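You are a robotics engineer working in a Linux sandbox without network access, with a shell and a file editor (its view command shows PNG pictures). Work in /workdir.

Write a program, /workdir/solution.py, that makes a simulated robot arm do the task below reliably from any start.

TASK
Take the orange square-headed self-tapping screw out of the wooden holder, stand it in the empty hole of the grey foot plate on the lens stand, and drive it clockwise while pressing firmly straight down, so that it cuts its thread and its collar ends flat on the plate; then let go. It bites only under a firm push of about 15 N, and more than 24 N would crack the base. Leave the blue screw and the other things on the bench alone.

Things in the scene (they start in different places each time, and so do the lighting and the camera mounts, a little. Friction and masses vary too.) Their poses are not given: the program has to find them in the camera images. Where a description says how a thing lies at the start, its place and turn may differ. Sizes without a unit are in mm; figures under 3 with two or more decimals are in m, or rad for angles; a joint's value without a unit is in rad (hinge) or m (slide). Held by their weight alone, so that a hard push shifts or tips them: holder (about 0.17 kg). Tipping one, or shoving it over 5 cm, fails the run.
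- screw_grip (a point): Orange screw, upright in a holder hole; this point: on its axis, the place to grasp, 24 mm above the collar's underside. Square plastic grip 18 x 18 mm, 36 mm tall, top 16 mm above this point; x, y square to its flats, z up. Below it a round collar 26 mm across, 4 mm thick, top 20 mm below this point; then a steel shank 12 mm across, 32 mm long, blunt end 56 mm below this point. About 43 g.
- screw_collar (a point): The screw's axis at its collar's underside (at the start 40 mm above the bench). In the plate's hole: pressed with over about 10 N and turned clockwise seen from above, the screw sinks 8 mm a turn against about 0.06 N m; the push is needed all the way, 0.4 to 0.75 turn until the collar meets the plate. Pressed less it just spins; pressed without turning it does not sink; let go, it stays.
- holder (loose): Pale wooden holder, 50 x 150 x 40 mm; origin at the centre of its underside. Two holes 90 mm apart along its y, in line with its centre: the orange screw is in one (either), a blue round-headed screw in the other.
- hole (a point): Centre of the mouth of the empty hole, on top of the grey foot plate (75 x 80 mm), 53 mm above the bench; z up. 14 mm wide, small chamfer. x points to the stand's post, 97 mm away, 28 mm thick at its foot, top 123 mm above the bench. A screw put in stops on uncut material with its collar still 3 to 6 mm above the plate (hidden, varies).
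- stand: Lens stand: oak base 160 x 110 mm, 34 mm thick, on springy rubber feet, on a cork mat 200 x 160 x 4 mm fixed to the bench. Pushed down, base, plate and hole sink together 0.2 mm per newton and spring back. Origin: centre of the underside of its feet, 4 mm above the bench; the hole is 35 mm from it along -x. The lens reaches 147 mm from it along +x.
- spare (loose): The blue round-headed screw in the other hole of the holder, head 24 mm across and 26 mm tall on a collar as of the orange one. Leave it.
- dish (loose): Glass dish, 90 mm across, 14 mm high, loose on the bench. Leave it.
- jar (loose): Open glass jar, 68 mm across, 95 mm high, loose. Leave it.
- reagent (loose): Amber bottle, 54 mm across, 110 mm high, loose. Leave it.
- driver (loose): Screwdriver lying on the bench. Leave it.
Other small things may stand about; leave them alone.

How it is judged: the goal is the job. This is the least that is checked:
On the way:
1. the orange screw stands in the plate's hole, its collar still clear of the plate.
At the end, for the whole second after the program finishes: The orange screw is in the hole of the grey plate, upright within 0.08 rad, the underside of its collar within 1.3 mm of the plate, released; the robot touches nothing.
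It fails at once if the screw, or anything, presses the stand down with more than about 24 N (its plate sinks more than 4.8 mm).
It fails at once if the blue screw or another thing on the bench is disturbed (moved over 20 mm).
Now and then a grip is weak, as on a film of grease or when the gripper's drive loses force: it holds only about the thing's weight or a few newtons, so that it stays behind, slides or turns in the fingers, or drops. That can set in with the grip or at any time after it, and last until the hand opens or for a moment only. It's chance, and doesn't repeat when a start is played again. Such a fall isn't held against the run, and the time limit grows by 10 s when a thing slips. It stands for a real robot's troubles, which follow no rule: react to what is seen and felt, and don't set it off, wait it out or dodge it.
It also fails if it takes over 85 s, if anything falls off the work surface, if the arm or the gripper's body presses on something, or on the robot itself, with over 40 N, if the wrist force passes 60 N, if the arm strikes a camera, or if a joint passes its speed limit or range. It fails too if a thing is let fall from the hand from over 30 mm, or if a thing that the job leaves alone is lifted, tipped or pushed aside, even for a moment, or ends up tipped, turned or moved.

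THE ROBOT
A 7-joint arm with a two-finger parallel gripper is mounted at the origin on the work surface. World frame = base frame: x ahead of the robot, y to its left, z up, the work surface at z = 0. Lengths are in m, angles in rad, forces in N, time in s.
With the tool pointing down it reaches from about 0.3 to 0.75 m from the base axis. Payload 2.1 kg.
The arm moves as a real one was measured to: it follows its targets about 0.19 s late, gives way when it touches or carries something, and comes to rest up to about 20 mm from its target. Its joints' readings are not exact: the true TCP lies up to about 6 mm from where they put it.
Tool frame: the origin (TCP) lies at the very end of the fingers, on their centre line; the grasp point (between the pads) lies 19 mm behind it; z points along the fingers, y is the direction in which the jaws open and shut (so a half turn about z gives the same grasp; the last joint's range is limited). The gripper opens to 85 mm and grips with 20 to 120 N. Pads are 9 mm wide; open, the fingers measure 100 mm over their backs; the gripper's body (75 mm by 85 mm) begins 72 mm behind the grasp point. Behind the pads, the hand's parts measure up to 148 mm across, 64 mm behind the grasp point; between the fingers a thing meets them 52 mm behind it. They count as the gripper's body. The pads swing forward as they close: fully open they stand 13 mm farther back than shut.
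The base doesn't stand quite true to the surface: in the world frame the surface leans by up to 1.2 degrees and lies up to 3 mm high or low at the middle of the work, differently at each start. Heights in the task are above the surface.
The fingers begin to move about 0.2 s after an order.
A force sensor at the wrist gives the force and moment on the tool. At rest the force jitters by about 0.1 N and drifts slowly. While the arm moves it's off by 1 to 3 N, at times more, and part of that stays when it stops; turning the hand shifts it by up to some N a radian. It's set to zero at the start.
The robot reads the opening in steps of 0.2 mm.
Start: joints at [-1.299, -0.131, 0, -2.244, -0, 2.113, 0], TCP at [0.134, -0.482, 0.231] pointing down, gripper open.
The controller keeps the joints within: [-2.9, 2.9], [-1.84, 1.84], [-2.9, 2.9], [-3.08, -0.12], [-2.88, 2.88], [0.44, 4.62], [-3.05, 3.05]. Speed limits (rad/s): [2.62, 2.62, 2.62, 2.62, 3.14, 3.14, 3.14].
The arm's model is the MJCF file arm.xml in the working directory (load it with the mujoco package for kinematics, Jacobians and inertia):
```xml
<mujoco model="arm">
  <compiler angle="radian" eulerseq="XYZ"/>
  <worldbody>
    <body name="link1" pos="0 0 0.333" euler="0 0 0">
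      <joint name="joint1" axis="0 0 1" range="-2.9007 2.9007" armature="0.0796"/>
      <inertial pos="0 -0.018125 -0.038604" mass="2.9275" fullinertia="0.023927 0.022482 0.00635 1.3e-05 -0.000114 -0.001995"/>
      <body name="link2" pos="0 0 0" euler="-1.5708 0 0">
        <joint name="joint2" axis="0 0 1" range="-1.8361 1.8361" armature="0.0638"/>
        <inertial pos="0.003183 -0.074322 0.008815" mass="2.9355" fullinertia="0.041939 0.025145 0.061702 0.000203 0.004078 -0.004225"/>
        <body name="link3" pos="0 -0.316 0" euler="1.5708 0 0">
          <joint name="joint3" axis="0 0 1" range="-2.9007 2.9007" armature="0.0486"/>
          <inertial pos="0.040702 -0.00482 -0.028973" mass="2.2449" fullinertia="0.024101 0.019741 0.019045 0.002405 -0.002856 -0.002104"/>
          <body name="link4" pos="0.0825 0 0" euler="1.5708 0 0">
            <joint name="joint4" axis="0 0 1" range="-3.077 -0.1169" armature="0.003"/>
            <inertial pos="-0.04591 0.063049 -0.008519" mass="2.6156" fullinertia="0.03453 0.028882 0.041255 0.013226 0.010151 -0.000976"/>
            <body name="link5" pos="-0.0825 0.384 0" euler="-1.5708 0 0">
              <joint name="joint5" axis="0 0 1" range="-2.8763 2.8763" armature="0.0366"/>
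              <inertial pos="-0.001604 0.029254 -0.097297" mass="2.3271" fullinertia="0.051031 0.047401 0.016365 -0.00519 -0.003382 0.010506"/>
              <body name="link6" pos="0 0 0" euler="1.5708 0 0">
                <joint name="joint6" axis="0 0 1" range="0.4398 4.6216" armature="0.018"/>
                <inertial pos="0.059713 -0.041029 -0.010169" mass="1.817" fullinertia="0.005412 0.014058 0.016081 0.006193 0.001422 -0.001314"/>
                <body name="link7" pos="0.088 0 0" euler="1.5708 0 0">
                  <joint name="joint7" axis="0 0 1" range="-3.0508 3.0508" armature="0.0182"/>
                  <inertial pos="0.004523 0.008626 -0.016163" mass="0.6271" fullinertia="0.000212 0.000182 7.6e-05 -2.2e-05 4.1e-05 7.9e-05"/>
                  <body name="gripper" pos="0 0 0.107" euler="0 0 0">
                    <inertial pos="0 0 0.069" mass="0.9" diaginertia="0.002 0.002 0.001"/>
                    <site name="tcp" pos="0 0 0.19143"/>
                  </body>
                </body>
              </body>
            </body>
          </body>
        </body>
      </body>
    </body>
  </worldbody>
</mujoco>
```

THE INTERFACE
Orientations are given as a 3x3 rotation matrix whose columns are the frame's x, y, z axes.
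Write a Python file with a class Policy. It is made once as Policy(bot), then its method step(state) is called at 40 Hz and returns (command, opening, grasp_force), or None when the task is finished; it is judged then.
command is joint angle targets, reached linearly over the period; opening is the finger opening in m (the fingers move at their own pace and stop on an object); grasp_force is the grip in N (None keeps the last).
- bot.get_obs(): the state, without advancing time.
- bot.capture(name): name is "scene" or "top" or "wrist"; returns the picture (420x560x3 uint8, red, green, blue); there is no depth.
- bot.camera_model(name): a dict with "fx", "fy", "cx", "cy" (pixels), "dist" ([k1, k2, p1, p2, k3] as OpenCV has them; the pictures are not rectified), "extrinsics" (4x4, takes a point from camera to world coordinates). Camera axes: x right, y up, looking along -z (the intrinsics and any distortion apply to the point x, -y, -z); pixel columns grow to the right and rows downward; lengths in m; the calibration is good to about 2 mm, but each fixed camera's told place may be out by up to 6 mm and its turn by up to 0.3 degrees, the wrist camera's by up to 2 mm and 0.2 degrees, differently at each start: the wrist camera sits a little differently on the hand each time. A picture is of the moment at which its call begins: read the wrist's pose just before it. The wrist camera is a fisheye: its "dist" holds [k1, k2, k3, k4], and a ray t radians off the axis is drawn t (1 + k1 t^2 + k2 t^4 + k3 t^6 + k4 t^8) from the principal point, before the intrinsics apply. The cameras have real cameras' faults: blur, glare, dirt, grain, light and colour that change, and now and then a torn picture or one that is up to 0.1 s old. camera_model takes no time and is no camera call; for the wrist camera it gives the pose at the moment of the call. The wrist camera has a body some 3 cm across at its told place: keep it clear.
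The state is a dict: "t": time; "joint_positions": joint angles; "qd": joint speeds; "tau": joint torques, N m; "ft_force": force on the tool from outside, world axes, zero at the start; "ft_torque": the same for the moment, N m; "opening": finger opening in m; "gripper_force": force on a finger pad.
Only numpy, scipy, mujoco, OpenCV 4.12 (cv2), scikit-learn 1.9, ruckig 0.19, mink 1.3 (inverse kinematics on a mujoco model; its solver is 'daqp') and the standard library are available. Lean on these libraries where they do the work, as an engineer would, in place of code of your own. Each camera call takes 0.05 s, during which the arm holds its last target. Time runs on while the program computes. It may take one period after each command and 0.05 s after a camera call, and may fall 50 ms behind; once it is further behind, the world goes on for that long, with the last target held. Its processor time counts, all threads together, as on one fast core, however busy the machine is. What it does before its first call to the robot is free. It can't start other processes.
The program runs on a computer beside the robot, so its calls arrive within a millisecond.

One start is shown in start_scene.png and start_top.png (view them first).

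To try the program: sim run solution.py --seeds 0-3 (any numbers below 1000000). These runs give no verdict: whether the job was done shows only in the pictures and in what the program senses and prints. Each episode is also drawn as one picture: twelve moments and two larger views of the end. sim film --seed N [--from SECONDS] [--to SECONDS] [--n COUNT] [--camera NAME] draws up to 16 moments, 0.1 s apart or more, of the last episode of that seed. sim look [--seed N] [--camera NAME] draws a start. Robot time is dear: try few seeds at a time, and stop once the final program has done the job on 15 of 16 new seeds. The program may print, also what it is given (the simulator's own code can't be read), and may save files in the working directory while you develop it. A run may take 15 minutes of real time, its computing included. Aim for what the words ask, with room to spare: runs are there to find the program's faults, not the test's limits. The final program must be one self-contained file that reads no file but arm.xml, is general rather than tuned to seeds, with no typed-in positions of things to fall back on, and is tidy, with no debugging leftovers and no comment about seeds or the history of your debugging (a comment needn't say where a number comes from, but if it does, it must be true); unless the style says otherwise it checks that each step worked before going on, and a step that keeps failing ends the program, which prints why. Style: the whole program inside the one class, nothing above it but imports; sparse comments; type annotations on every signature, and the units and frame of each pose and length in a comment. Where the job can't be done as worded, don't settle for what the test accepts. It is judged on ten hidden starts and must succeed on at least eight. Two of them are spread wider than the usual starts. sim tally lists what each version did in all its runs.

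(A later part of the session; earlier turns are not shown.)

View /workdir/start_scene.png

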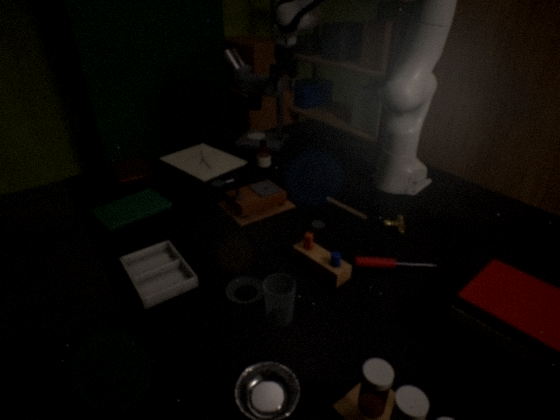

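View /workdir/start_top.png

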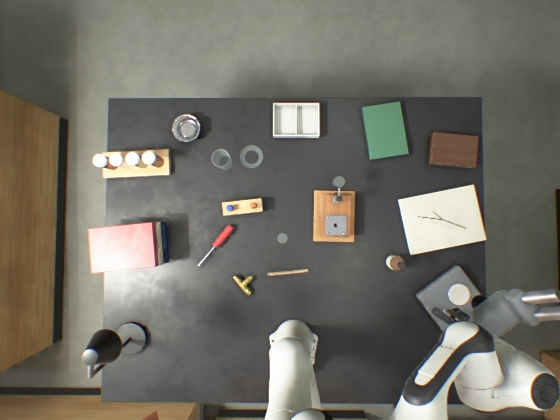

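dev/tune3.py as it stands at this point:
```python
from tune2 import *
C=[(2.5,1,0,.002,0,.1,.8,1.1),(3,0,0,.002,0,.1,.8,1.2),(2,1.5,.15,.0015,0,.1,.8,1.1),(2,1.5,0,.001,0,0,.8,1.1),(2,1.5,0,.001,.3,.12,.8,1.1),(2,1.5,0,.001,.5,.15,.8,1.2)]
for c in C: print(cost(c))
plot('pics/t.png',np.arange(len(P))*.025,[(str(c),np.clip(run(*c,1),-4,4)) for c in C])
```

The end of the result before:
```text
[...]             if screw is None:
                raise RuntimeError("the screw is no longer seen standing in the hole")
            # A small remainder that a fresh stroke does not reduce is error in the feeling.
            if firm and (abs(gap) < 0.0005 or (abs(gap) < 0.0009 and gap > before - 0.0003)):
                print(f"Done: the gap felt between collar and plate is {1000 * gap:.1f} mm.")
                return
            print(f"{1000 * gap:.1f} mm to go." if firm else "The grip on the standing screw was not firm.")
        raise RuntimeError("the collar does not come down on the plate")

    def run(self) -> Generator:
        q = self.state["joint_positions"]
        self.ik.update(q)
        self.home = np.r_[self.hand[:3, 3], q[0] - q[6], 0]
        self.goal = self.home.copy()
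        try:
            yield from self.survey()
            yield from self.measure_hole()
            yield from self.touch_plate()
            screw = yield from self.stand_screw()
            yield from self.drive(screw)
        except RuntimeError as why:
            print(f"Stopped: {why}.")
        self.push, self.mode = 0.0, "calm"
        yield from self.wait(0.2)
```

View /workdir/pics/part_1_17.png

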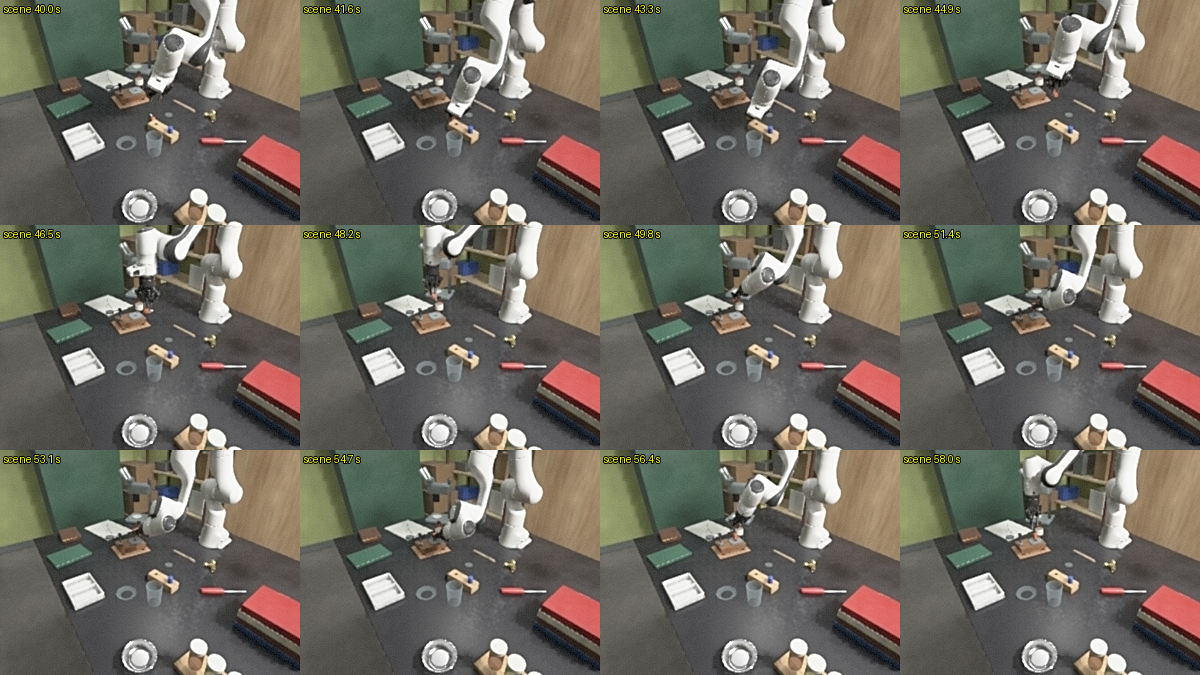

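```bash
cd /workdir; sim run solution.py --seeds 100-107
```

```text
seed 100: ran (45.56 s, 1.48 s of it while the program computed)
  peaks (forces smoothed over 0.04 s; joint_speed as a share of its limit): {'wrist_N': 15.85, 'joint_speed': 0.64}
  printed:
    Done: the gap felt between collar and plate is 0.0 mm.
seed 101: ran (50.84 s, 1.57 s of it while the program computed)
  peaks (forces smoothed over 0.04 s; joint_speed as a share of its limit): {'wrist_N': 15.89, 'joint_speed': 0.65}
  printed:
    The grip on the standing screw was not firm.
    Done: the gap felt between collar and plate is 0.2 mm.
seed 102: ran (47.08 s, 1.53 s of it while the program computed)
  peaks (forces smoothed over 0.04 s; joint_speed as a share of its limit): {'wrist_N': 16.31, 'joint_speed': 0.64}
  printed:
    Done: the gap felt between collar and plate is 0.1 mm.
seed 103: ran (46.2 s, 1.55 s of it while the program computed)
  peaks (forces smoothed over 0.04 s; joint_speed as a share of its limit): {'wrist_N': 16.51, 'joint_speed': 0.65}
  printed:
    Done: the gap felt between collar and plate is -0.0 mm.
seed 104: ran (69.19 s, 1.47 s of it while the program computed)
  peaks (forces smoothed over 0.04 s; joint_speed as a share of its limit): {'wrist_N': 16.14, 'joint_speed': 0.65}
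  printed:
    The grip in the holder was not sound; trying again.
    The grip in the holder was not sound; trying again.
    The grip on the standing screw was not firm.
    Done: the gap felt between collar and plate is 0.3 mm.
seed 105: ran (45.41 s, 1.58 s of it while the program computed)
  peaks (forces smoothed over 0.04 s; joint_speed as a share of its limit): {'wrist_N': 15.7, 'joint_speed': 0.65}
  printed:
    Done: the gap felt between collar and plate is -0.0 mm.
seed 106: ran (54.03 s, 1.36 s of it while the program computed)
  peaks (forces smoothed over 0.04 s; joint_speed as a share of its limit): {'wrist_N': 16.4, 'joint_speed': 0.64}
  printed:
    4.3 mm to go.
    Done: the gap felt between collar and plate is -0.1 mm.
seed 107: ran (45.64 s, 1.44 s of it while the program computed)
  peaks (forces smoothed over 0.04 s; joint_speed as a share of its limit): {'wrist_N': 16.38, 'joint_speed': 0.64}
  printed:
    Done: the gap felt between collar and plate is -0.2 mm.
seed 100 drawn, picture: /workdir/pics/film_38_100.png
seed 101 drawn, picture: /workdir/pics/film_38_101.png
seed 102 drawn, picture: /workdir/pics/film_38_102.png
seed 103 drawn, picture: /workdir/pics/film_38_103.png
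seed 104 drawn, picture: /workdir/pics/film_38_104.png
seed 105 drawn, picture: /workdir/pics/film_38_105.png
seed 106 drawn, picture: /workdir/pics/film_38_106.png
seed 107 drawn, picture: /workdir/pics/film_38_107.png
8 run
```

```bash
cd /workdir; sim film --seed 104 --from 20 --to 43 --n 16 --camera wrist; sim run solution.py --seeds 108-115; sim tally
```

```text
picture: /workdir/pics/part_2_104.png
seed 108: ran (45.82 s, 1.57 s of it while the program computed)
  peaks (forces smoothed over 0.04 s; joint_speed as a share of its limit): {'wrist_N': 16.42, 'joint_speed': 0.65}
  printed:
    Done: the gap felt between collar and plate is 0.1 mm.
seed 109: ran (45.53 s, 1.61 s of it while the program computed)
  peaks (forces smoothed over 0.04 s; joint_speed as a share of its limit): {'wrist_N': 16.03, 'joint_speed': 0.64}
  printed:
    Done: the gap felt between collar and plate is 0.3 mm.
seed 110: ran (45.18 s, 1.41 s of it while the program computed)
  peaks (forces smoothed over 0.04 s; joint_speed as a share of its limit): {'wrist_N': 16.13, 'joint_speed': 0.65}
  printed:
    Done: the gap felt between collar and plate is -0.0 mm.
seed 111: ran (46.27 s, 1.54 s of it while the program computed)
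  peaks (forces smoothed over 0.04 s; joint_speed as a share of its limit): {'wrist_N': 16.04, 'joint_speed': 0.64}
  printed:
    Done: the gap felt between collar and plate is 0.1 mm.
seed 112: ran (58.99 s, 1.67 s of it while the program computed)
  peaks (forces smoothed over 0.04 s; joint_speed as a share of its limit): {'wrist_N': 16.58, 'joint_speed': 0.64}
  printed:
    The grip in the holder was not sound; trying again.
    Done: the gap felt between collar and plate is 0.3 mm.
seed 113: ran (45.53 s, 1.46 s of it while the program computed)
  peaks (forces smoothed over 0.04 s; joint_speed as a share of its limit): {'wrist_N': 16.38, 'joint_speed': 0.64}
  printed:
    Done: the gap felt between collar and plate is 0.0 mm.
seed 114: ran (46.26 s, 1.48 s of it while the program computed)
  peaks (forces smoothed over 0.04 s; joint_speed as a share of its limit): {'wrist_N': 16.07, 'joint_speed': 0.64}
  printed:
    Done: the gap felt between collar and plate is 0.2 mm.
seed 115: ran (44.94 s, 1.52 s of it while the program computed)
  peaks (forces smoothed over 0.04 s; joint_speed as a share of its limit): {'wrist_N': 16.01, 'joint_speed': 0.64}
  printed:
    Done: the gap felt between collar and plate is 0.1 mm.
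seed 108 drawn, picture: /workdir/pics/film_46_108.png
seed 109 drawn, picture: /workdir/pics/film_46_109.png
seed 110 drawn, picture: /workdir/pics/film_46_110.png
seed 111 drawn, picture: /workdir/pics/film_46_111.png
seed 112 drawn, picture: /workdir/pics/film_46_112.png
seed 113 drawn, picture: /workdir/pics/film_46_113.png
seed 114 drawn, picture: /workdir/pics/film_46_114.png
seed 115 drawn, picture: /workdir/pics/film_46_115.png
8 run
version 1, dev/probe0.py: 6 runs, on seeds 0-5; peak wrist force 0 N, highest fall 0 mm, largest shift of a thing to be left alone 0 mm
version 2, dev/probe1.py: 2 runs, on seeds 0-1; peak wrist force 2 N, highest fall 0 mm, largest shift of a thing to be left alone 0 mm
version 3, dev/logged.py: 2 runs, on seeds 0-1; peak wrist force 16 N, highest fall 0 mm, largest shift of a thing to be left alone 0 mm
version 4, dev/logged.py: 4 runs, on seeds 2-5; peak wrist force 16 N, highest fall 0 mm, largest shift of a thing to be left alone 0 mm
version 5, dev/logged.py: 8 runs, on seeds 6-13; peak wrist force 17 N, highest fall 0 mm, largest shift of a thing to be left alone 0 mm
version 6, dev/logged.py: 2 runs, on seeds 14-15; peak wrist force 16 N, highest fall 11 mm, largest shift of a thing to be left alone 0 mm
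version 7, dev/logged.py: 3 runs, on seeds 16-18; peak wrist force 17 N, highest fall 12 mm, largest shift of a thing to be left alone 4 mm
version 8, dev/logged.py: 2 runs, on seeds 16-17; peak wrist force 16 N, highest fall 13 mm, largest shift of a thing to be left alone 0 mm
version 9, dev/logged.py: 1 runs, on seeds 19; peak wrist force 7 N, highest fall 11 mm, largest shift of a thing to be left alone 0 mm
version 10, solution.py as it stands: 16 runs, on seeds 100-115; peak wrist force 17 N, highest fall 0 mm, largest shift of a thing to be left alone 0 mm
```

```bash
cd /workdir; python -c "
import cv2,numpy as np
r=[cv2.putText(cv2.resize(cv2.imread(f'pics/film_{38 if s<108 else 46}_{s}.png')[800:1000,200:400],(400,400),interpolation=cv2.INTER_CUBIC),str(s),(5,25),0,.8,(0,0,255),2) for s in range(100,116)]
cv2.imwrite('pics/t.png',np.vstack([np.hstack(r[i:i+4]) for i in range(0,16,4)]))"
```

View /workdir/pics/t.png

View /workdir/pics/part_2_104.png

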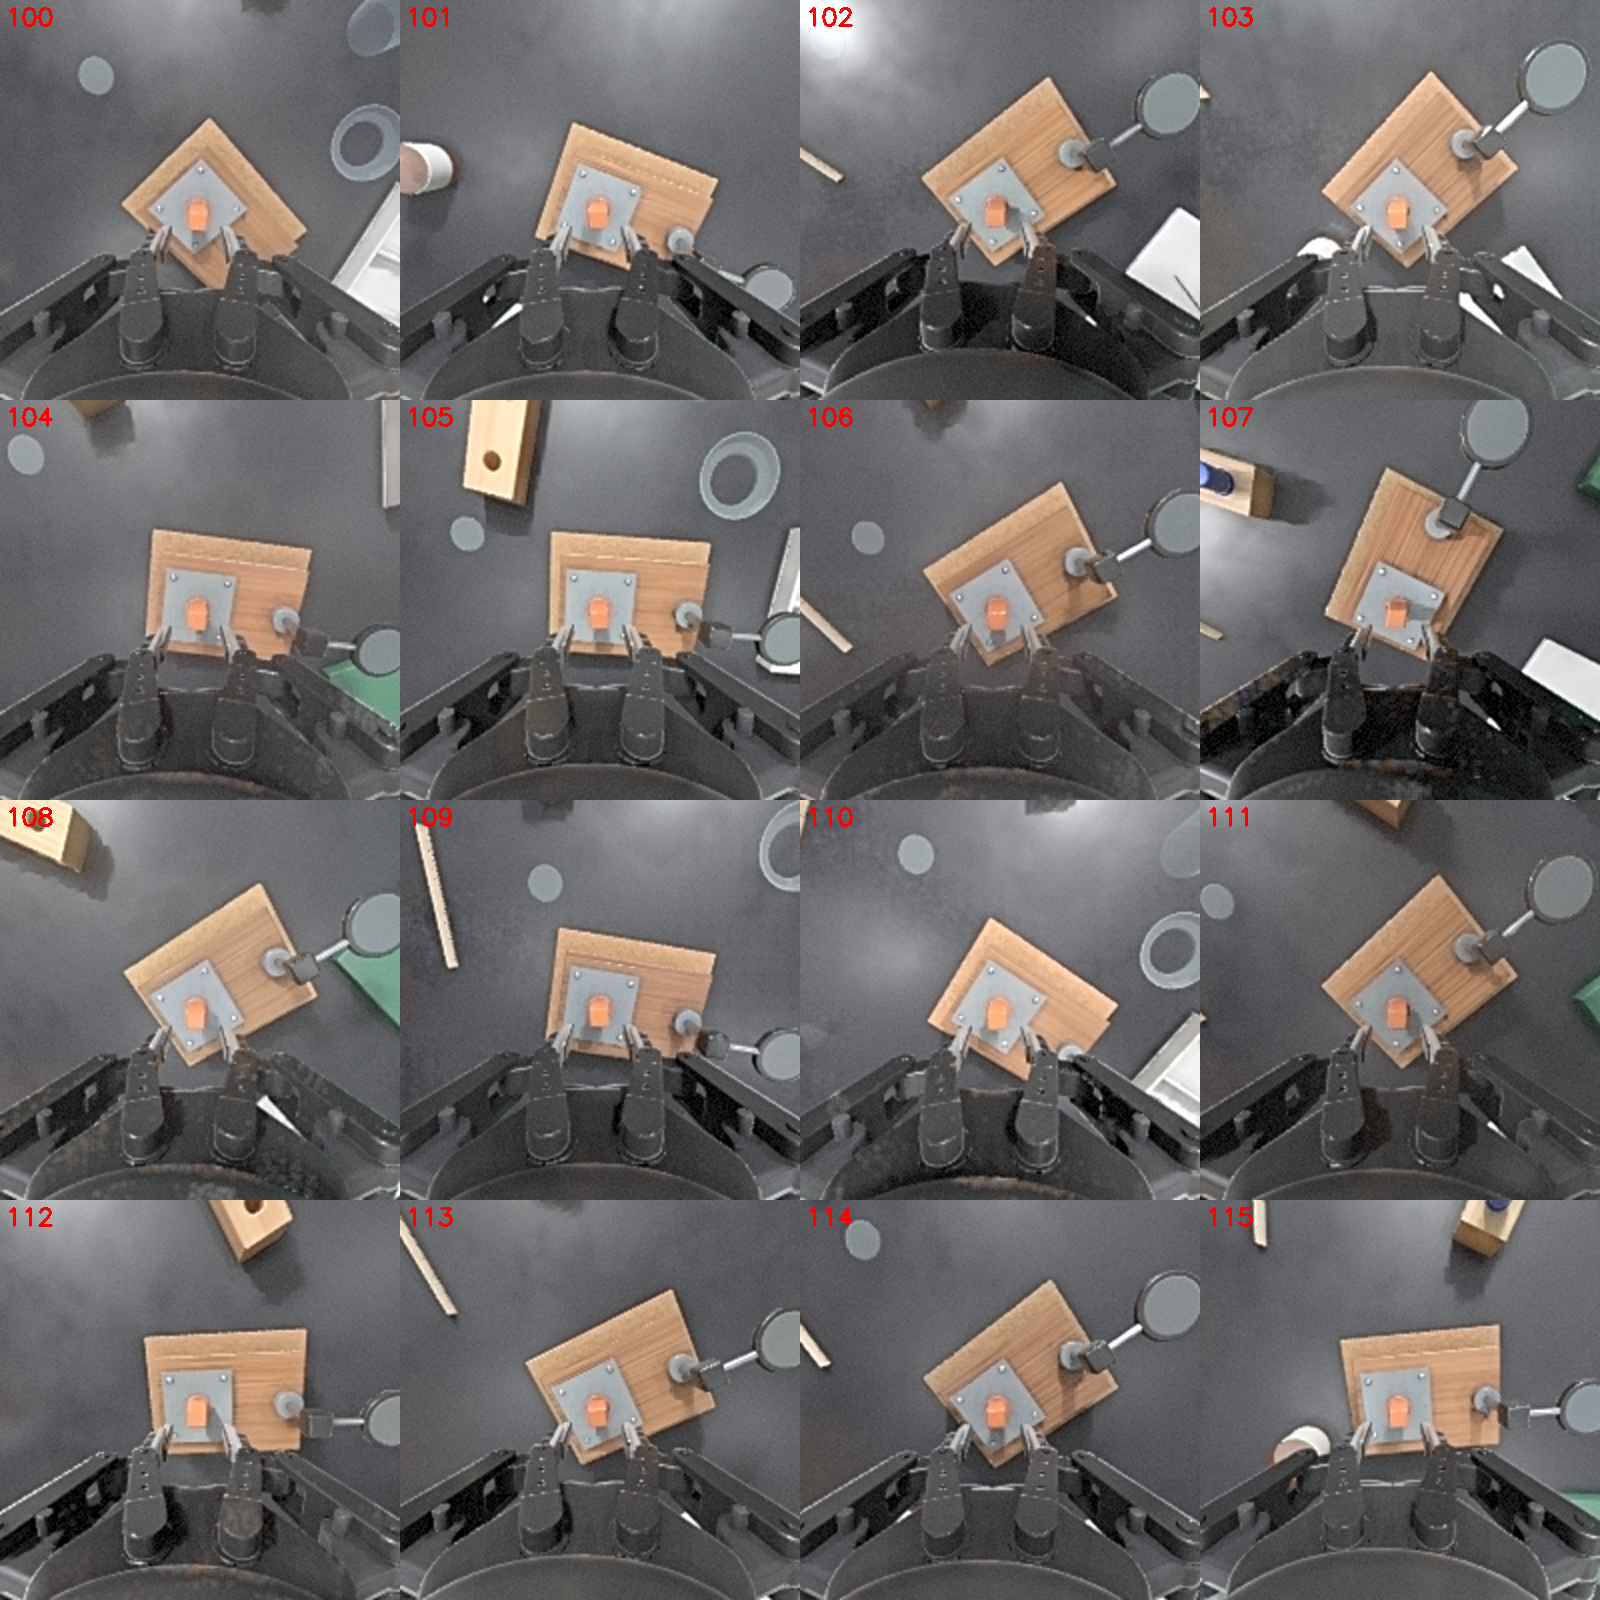

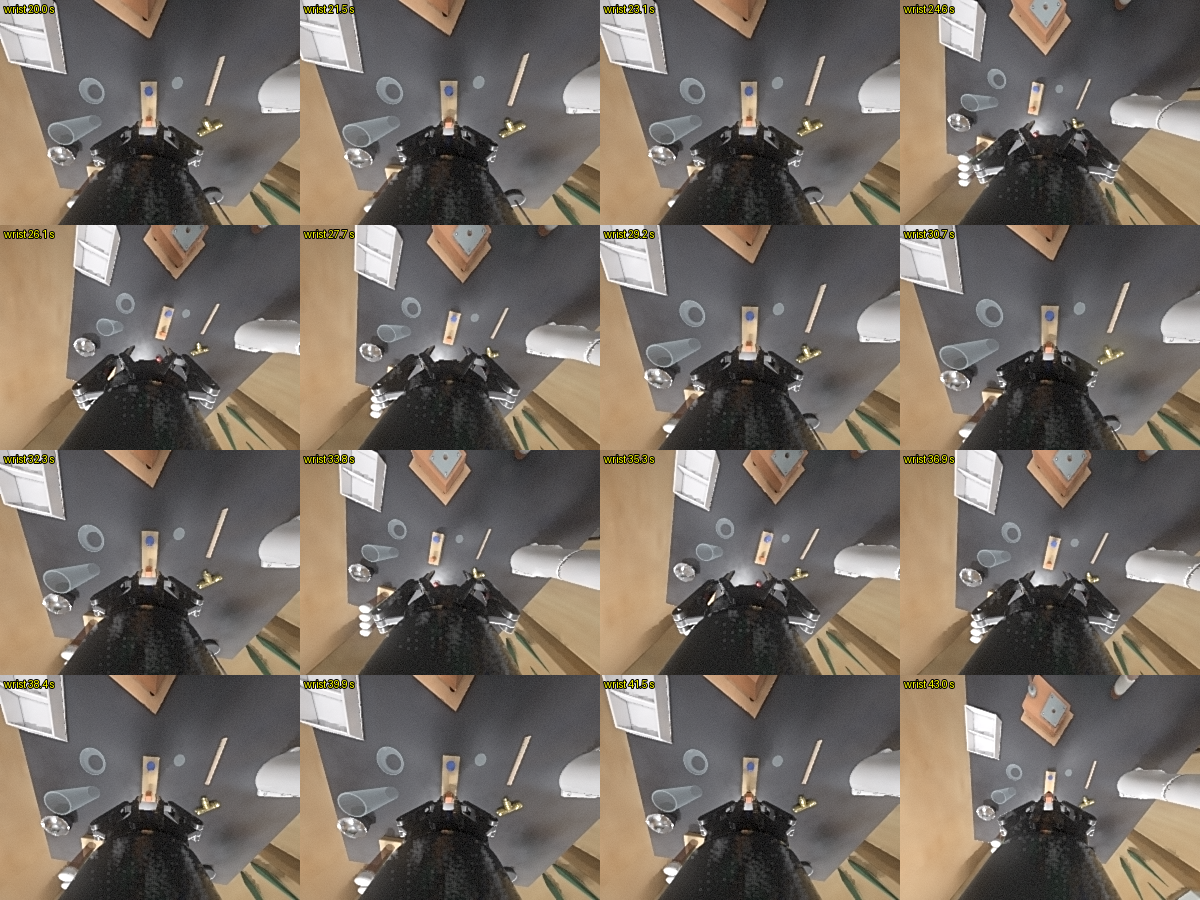

